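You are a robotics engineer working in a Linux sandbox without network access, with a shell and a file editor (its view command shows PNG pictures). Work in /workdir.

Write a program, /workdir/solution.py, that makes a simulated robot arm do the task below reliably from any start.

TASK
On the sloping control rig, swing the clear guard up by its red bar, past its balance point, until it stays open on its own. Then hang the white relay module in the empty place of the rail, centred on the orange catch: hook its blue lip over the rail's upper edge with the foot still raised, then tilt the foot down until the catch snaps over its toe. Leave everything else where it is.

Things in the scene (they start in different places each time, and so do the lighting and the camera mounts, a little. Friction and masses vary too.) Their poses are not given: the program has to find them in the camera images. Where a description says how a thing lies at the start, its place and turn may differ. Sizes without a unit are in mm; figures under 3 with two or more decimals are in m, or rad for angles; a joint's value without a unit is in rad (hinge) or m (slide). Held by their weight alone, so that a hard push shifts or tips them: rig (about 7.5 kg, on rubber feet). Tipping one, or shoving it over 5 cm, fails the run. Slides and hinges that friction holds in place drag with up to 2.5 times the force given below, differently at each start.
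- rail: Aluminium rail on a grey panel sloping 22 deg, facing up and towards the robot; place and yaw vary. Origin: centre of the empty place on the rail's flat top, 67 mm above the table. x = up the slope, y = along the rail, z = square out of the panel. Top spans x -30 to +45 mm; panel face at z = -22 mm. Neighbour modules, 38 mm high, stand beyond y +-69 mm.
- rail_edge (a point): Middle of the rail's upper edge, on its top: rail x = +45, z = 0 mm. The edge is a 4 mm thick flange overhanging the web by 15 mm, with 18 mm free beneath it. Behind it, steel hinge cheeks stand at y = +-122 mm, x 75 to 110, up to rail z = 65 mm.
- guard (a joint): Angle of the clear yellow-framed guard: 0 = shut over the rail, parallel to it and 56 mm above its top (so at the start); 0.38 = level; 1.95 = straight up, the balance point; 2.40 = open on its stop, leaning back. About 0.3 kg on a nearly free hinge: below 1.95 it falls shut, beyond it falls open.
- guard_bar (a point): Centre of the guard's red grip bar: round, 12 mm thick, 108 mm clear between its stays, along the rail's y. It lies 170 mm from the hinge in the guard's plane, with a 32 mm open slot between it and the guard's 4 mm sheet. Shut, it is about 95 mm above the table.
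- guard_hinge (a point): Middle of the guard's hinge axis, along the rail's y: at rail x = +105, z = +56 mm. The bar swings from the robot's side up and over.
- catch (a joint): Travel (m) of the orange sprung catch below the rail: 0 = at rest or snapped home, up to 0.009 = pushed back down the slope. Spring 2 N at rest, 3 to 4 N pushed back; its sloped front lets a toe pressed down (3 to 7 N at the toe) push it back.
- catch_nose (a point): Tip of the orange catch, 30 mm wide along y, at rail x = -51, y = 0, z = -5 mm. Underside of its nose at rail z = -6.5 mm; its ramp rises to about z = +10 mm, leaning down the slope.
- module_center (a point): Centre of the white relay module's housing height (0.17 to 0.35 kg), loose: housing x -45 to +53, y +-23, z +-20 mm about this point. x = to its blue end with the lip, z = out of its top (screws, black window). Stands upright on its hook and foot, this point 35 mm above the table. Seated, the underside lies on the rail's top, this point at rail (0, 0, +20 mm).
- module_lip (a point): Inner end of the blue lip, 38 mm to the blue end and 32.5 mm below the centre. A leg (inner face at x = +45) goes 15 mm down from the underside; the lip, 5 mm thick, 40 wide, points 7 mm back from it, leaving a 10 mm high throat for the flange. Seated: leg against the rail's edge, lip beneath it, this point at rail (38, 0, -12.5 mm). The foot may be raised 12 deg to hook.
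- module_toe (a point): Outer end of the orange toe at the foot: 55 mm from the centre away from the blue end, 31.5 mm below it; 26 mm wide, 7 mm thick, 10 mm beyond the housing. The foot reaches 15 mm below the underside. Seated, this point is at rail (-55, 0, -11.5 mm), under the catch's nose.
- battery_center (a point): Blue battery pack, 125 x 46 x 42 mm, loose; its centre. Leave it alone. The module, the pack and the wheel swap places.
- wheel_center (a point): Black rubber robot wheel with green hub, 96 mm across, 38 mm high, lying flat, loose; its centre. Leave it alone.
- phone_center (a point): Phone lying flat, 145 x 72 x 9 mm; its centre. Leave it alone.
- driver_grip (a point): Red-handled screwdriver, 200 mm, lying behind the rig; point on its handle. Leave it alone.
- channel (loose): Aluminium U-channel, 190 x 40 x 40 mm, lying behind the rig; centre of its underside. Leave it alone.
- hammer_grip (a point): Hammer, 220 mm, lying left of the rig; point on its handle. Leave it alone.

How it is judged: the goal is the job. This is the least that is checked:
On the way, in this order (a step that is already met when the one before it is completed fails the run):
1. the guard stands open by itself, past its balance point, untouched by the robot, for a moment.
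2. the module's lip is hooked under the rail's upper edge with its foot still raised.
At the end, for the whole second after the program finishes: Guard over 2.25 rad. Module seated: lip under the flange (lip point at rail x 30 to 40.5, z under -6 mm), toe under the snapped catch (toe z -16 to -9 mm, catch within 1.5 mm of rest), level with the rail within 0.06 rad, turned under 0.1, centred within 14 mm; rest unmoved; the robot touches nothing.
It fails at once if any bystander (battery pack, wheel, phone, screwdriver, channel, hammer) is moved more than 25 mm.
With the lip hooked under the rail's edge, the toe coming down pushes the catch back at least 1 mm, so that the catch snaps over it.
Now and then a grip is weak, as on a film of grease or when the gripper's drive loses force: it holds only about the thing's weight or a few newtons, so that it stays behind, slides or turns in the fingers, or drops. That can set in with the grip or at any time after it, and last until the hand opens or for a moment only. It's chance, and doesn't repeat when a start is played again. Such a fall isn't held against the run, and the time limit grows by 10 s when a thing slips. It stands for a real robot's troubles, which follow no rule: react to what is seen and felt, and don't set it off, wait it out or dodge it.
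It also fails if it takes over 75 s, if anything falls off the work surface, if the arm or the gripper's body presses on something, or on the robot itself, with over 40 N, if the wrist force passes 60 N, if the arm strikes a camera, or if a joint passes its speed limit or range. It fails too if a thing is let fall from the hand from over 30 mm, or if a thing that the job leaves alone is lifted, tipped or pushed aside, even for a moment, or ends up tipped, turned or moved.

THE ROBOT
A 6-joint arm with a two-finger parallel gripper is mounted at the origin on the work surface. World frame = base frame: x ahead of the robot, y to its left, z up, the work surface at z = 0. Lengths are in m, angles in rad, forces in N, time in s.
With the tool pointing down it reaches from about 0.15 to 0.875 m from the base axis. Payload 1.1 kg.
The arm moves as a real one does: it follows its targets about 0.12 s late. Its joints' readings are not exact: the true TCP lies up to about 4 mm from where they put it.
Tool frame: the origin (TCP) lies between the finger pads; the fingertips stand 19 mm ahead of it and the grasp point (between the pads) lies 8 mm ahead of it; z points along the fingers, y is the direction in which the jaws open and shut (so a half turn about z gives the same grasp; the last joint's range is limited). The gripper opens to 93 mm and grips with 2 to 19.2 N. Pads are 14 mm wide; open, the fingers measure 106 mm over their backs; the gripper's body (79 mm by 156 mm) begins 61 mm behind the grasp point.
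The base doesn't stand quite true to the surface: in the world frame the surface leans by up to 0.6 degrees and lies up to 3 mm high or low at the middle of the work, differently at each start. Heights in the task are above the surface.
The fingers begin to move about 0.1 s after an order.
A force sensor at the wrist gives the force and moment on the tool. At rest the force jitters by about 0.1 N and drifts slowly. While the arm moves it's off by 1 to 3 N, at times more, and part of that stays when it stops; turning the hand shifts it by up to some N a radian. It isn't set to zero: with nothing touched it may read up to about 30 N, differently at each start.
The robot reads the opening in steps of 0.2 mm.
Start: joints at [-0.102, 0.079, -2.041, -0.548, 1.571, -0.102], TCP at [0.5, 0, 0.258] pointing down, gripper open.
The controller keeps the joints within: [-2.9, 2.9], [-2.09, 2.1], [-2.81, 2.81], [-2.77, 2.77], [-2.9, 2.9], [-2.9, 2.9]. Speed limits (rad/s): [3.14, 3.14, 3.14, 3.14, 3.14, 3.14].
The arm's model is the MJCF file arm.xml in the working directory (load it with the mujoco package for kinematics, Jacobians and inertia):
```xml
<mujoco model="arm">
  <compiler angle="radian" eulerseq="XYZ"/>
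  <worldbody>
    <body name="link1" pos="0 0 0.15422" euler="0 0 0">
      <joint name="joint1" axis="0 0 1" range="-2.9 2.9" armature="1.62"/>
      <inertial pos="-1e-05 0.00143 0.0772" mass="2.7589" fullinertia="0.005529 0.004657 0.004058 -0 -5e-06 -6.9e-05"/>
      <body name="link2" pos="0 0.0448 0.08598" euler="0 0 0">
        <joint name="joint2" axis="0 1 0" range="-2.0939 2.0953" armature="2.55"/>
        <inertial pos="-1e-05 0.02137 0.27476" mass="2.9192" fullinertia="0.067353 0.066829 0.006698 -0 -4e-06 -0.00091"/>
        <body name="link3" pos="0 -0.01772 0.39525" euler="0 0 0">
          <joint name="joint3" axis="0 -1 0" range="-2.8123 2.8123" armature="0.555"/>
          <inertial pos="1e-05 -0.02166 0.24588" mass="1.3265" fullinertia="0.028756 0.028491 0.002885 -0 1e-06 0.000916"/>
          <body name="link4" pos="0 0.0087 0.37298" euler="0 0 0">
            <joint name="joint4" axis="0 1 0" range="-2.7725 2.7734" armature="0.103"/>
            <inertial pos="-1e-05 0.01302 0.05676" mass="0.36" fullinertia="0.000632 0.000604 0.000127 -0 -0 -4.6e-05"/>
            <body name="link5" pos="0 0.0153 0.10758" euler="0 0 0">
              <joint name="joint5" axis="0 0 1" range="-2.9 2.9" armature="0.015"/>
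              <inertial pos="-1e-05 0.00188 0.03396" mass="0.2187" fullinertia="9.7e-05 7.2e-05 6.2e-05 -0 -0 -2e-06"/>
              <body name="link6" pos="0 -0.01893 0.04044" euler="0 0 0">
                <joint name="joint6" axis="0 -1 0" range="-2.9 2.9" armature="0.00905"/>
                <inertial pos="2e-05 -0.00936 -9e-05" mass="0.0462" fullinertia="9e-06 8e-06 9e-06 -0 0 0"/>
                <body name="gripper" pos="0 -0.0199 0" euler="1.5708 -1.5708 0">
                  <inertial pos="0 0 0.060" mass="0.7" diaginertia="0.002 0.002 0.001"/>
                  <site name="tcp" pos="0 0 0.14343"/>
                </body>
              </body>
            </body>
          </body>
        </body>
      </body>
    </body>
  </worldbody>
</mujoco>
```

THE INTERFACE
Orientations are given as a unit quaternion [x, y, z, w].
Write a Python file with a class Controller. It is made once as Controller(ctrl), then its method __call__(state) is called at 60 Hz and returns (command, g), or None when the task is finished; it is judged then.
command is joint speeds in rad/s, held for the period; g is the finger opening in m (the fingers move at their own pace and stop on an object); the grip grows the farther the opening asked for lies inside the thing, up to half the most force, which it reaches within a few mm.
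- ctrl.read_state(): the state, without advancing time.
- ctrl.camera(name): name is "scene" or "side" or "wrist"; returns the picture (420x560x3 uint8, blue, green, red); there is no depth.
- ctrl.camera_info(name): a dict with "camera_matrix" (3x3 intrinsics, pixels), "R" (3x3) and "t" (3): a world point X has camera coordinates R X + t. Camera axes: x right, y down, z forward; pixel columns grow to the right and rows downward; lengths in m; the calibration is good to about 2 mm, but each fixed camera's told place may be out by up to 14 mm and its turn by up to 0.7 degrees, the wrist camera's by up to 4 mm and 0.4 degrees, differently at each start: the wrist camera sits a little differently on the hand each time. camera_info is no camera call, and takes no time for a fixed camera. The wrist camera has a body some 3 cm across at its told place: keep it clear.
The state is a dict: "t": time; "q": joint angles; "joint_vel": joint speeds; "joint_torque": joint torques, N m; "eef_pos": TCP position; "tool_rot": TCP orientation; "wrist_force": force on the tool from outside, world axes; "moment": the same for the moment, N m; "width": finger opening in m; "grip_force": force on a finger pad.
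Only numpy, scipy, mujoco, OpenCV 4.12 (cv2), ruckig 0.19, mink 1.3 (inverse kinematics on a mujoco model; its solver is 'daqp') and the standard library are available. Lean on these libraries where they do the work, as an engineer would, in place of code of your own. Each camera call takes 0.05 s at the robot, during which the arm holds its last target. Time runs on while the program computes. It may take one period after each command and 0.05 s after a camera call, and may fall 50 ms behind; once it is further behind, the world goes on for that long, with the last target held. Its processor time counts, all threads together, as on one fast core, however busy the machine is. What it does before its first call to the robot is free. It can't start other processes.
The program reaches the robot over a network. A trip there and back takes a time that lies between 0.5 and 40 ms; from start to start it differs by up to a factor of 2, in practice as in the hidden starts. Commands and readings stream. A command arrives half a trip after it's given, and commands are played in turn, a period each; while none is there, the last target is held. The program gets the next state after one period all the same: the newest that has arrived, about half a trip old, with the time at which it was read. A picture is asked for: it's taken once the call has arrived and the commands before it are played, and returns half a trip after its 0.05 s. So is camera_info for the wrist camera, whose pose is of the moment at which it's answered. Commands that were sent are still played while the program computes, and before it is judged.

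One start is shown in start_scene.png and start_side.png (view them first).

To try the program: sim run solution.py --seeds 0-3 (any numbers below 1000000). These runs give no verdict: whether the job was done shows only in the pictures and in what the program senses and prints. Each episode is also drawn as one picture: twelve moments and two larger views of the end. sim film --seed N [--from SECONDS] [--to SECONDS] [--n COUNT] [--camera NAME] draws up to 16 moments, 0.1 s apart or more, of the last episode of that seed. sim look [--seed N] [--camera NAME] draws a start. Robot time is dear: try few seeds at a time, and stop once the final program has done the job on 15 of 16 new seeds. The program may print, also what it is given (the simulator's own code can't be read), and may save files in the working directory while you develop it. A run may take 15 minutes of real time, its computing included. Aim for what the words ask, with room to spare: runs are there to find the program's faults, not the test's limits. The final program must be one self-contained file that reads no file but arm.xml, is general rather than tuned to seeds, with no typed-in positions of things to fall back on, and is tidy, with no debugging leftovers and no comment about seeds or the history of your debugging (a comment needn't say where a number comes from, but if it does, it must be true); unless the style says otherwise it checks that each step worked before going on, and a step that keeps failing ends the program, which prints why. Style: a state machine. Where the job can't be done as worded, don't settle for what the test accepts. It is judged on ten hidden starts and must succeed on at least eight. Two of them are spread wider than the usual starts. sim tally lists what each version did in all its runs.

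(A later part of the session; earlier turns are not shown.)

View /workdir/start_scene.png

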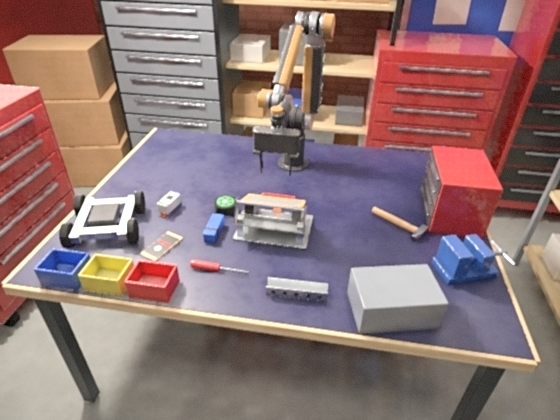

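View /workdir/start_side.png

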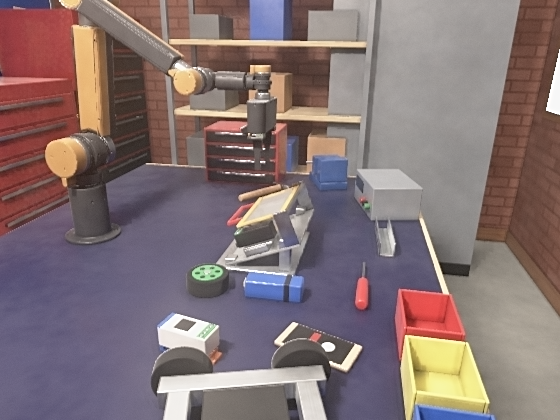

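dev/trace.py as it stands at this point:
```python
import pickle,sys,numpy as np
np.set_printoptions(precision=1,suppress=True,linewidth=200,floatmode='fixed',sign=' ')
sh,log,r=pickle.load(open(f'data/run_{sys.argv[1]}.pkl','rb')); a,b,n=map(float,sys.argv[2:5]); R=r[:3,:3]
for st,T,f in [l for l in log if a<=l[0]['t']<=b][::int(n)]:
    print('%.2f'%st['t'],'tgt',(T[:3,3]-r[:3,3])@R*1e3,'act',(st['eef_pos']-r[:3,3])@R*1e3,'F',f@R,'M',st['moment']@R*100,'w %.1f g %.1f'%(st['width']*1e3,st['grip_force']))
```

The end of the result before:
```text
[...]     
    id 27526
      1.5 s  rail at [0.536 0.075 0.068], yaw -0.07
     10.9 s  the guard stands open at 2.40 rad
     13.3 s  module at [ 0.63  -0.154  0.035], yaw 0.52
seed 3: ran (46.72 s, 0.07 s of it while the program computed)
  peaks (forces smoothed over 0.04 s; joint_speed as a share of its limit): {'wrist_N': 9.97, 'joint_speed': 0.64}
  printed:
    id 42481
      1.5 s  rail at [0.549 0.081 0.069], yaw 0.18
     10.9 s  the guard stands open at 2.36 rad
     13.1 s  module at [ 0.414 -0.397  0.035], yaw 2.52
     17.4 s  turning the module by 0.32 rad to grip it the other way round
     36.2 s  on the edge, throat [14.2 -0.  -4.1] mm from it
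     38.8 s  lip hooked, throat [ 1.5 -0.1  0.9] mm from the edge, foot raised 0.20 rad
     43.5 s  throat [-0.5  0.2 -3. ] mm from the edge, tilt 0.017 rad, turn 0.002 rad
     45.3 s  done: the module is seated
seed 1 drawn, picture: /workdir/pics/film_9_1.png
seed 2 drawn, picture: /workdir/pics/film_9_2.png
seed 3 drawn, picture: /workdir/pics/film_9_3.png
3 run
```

```bash
cd /workdir; cat > dev/multi.py <<'E'
import pickle,sys,cv2,numpy as np
ims=[]
for a in sys.argv[1:]:
    n,ks=a.split(':'); sh=pickle.load(open(f'data/run_{n}.pkl','rb'))[0]
    for i in (map(int,ks.split(',')) if ks else range(len(sh))):
        im=sh[i][1].copy(); cv2.putText(im,f'{n}:{i} t={sh[i][0]:.1f}',(5,20),0,.7,(0,255,255),2); ims.append(im)
n=4 if len(ims)>9 else 3
while len(ims)%n: ims.append(0*ims[0])
cv2.imwrite('m.png',np.vstack([np.hstack(ims[i:i+n]) for i in range(0,len(ims),n)]))
E
python dev/multi.py 89290:2,4,5 27526:4,5 42481:5,-3,-2,-1; python dev/trace.py 89290 16 19 8
```

View /workdir/m.png

```text
16.01 tgt [-180.9 -173.0  116.4] act [-170.0 -173.3  142.9] F [ 0.1  0.7 -0.1] M [-0.4  0.4  5.4] w 92.9 g 0.0
16.14 tgt [-184.8 -173.0  106.6] act [-181.3 -172.8  116.7] F [-0.9  1.2 -0.6] M [ 0.4  0.2  5.4] w 92.9 g 0.0
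16.27 tgt [-185.0 -173.0  106.2] act [-185.4 -172.7  106.9] F [ 0.3  2.0 -0.3] M [-0.3  0.2  3.9] w 92.9 g 0.0
16.41 tgt [-185.0 -173.0  106.2] act [-184.7 -173.3  106.6] F [ 0.4  1.3  0.5] M [ 0.5 -0.1  5.2] w 92.9 g 0.0
16.54 tgt [-185.0 -173.0  106.2] act [-184.5 -173.4  106.7] F [ 0.2  1.3  0.3] M [ 0.6 -0.4  5.1] w 92.9 g 0.0
16.73 tgt [-184.9 -174.1  103.9] act [-184.4 -173.3  106.7] F [ 0.0  0.2  0.1] M [-0.5  1.0  5.0] w 91.9 g 0.0
16.86 tgt [-184.4 -177.7   96.7] act [-184.6 -173.9  103.9] F [ 0.0  0.5 -0.2] M [ 0.4  1.8  3.9] w 72.2 g 0.0
16.99 tgt [-184.2 -178.8   94.5] act [-184.2 -176.7   97.0] F [ 0.2 -0.0  0.3] M [ 0.5 -0.8  4.5] w 70.0 g 0.0
17.12 tgt [-184.5 -178.8   93.8] act [-184.4 -178.1   94.4] F [ 0.1  0.3 -0.2] M [-1.0 -1.0  5.4] w 70.0 g 0.0
17.26 tgt [-186.1 -178.8   89.8] act [-184.1 -178.8   93.8] F [ 0.0  0.4 -0.1] M [ 0.3  1.7  4.5] w 70.0 g 0.0
17.39 tgt [-189.3 -178.8   82.0] act [-185.1 -179.3   90.0] F [-0.0 -0.3 -0.4] M [ 0.5  0.6  6.5] w 70.0 g 0.0
17.52 tgt [-193.2 -178.8   72.2] act [-188.1 -179.6   82.1] F [ 0.3 -0.1 -0.2] M [ 0.2  0.7  4.1] w 70.0 g 0.0
17.66 tgt [-196.9 -178.8   63.2] act [-192.7 -179.2   72.1] F [-0.3  0.4 -0.1] M [-0.6  0.1  5.4] w 70.0 g 0.0
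17.79 tgt [-199.1 -178.8   57.5] act [-196.7 -178.9   63.1] F [ 0.1  0.3 -0.1] M [-0.3 -0.3  5.0] w 70.0 g 0.0
17.93 tgt [-199.9 -178.8   55.6] act [-199.0 -178.9   57.7] F [ 0.3  0.3 -0.2] M [-0.3  0.7  5.0] w 70.0 g 0.0
18.06 tgt [-199.9 -178.8   55.5] act [-199.7 -178.9   55.9] F [ 0.1  0.3 -0.2] M [ 1.0 -0.5  5.4] w 70.0 g 0.0
18.19 tgt [-199.9 -178.8   55.5] act [-199.5 -179.0   55.9] F [ 0.1 -0.1  0.1] M [-0.3 -0.5  6.1] w 55.9 g 0.0
18.32 tgt [-199.9 -178.8   55.5] act [-199.6 -179.0   55.9] F [-0.0 -0.0 -0.7] M [ 2.1 -0.1  4.6] w 46.0 g 9.6
18.46 tgt [-199.9 -178.8   55.5] act [-199.7 -179.0   55.9] F [-0.0  0.0 -0.4] M [ 2.9 -0.4  3.7] w 46.0 g 9.6
18.64 tgt [-199.9 -178.8   55.5] act [-199.6 -179.0   55.9] F [ 0.0 -0.0 -0.6] M [ 4.1  0.5  4.6] w 46.0 g 9.6
18.77 tgt [-199.9 -178.8   55.5] act [-199.6 -179.0   55.9] F [ 0.2 -0.0 -0.1] M [ 0.1 -1.1  5.8] w 62.9 g 0.0
18.91 tgt [-199.9 -178.8   55.5] act [-199.6 -179.0   55.9] F [ 0.2 -0.1 -0.2] M [-0.3 -0.9  5.9] w 69.7 g 0.0
```

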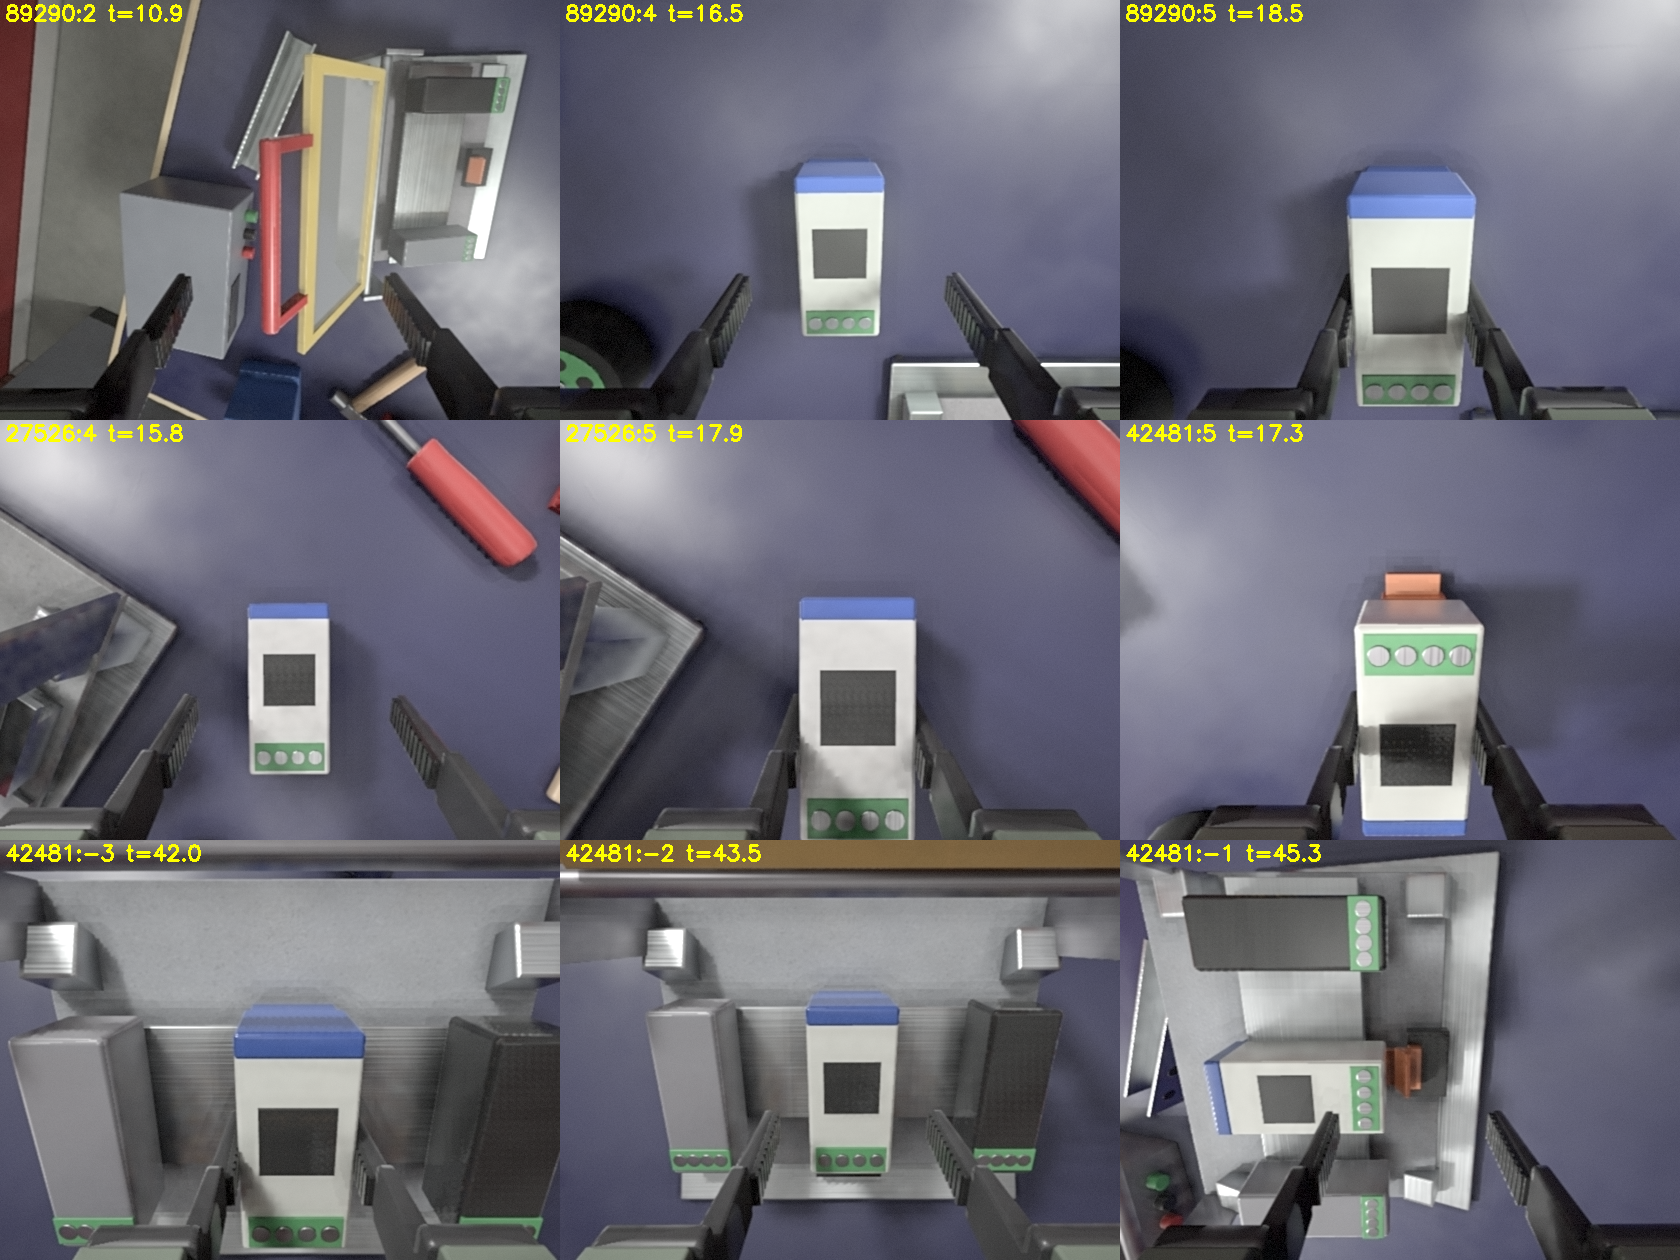

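```bash
cd /workdir; cat > dev/lib.py <<'E'
exec(open('/workdir/dev/a_head.py').read()+open('/workdir/dev/b_vision.py').read())
import pickle,glob,time,sys
np.set_printoptions(precision=2,suppress=True,linewidth=190)
def load(n):
    sh,log,r=pickle.load(open(f'/workdir/data/run_{n}.pkl','rb')); return [View(*s[1:3]) for s in sh],r
def rect(v,T,x0,x1,y0,y1,s):
    A=np.array([[s,0,x0],[0,-s,y1],[0,0,0],[0,0,1]])
    return cv2.warpPerspective(v.image,v.K@v.from_world[:3]@T@A,(round((x1-x0)/s),round((y1-y0)/s)),flags=cv2.WARP_INVERSE_MAP|cv2.INTER_CUBIC)
def box(im,v,T,b,k=1,col=(0,0,255)):
    import itertools
    P=np.array(list(itertools.product(*zip(*b)))); U=((v.project(apply(T,P))+.5)*k).astype(int)
    for i in range(8):
        for j in (1,2,4):
            if i&j==0: cv2.line(im,tuple(U[i]),tuple(U[i|j]),col,1)
E
cat > dev/t4.py <<'E'
exec(open('dev/lib.py').read())
o=[]
for n,k in (('89290',2),('27526',4),('27526',1),('27526',3),('95257',3),('42481',-1)):
    V,r=load(n); im=V[k].image.copy(); box(im,V[k],r,HINGE_BOX); o.append(im)
V,r=load('42481'); a=rect(V[-1],r,-.096,-.04,-.021,.021,.0001)
b=rect(V[1],r,-.096,-.04,-.021,.021,.0001); print((inv(r)@V[1].camera)[:3,3],(inv(r)@V[-1].camera)[:3,3])
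V,r=load('95257'); c=rect(V[2],r,-.096,-.04,-.021,.021,.0001);print((inv(r)@V[2].camera)[:3,3])
cv2.imwrite('m.png',np.vstack([np.hstack(o[:3]),np.hstack(o[3:]),np.hstack([a,b,c])]))
V,r=load('89290'); print(spot_window(V[5]))
E
python dev/t4.py
```

View /workdir/m.png

```text
[0.08 0.   0.33] [-0.05 -0.08  0.21]
[-0.01  0.    0.33]
None
```

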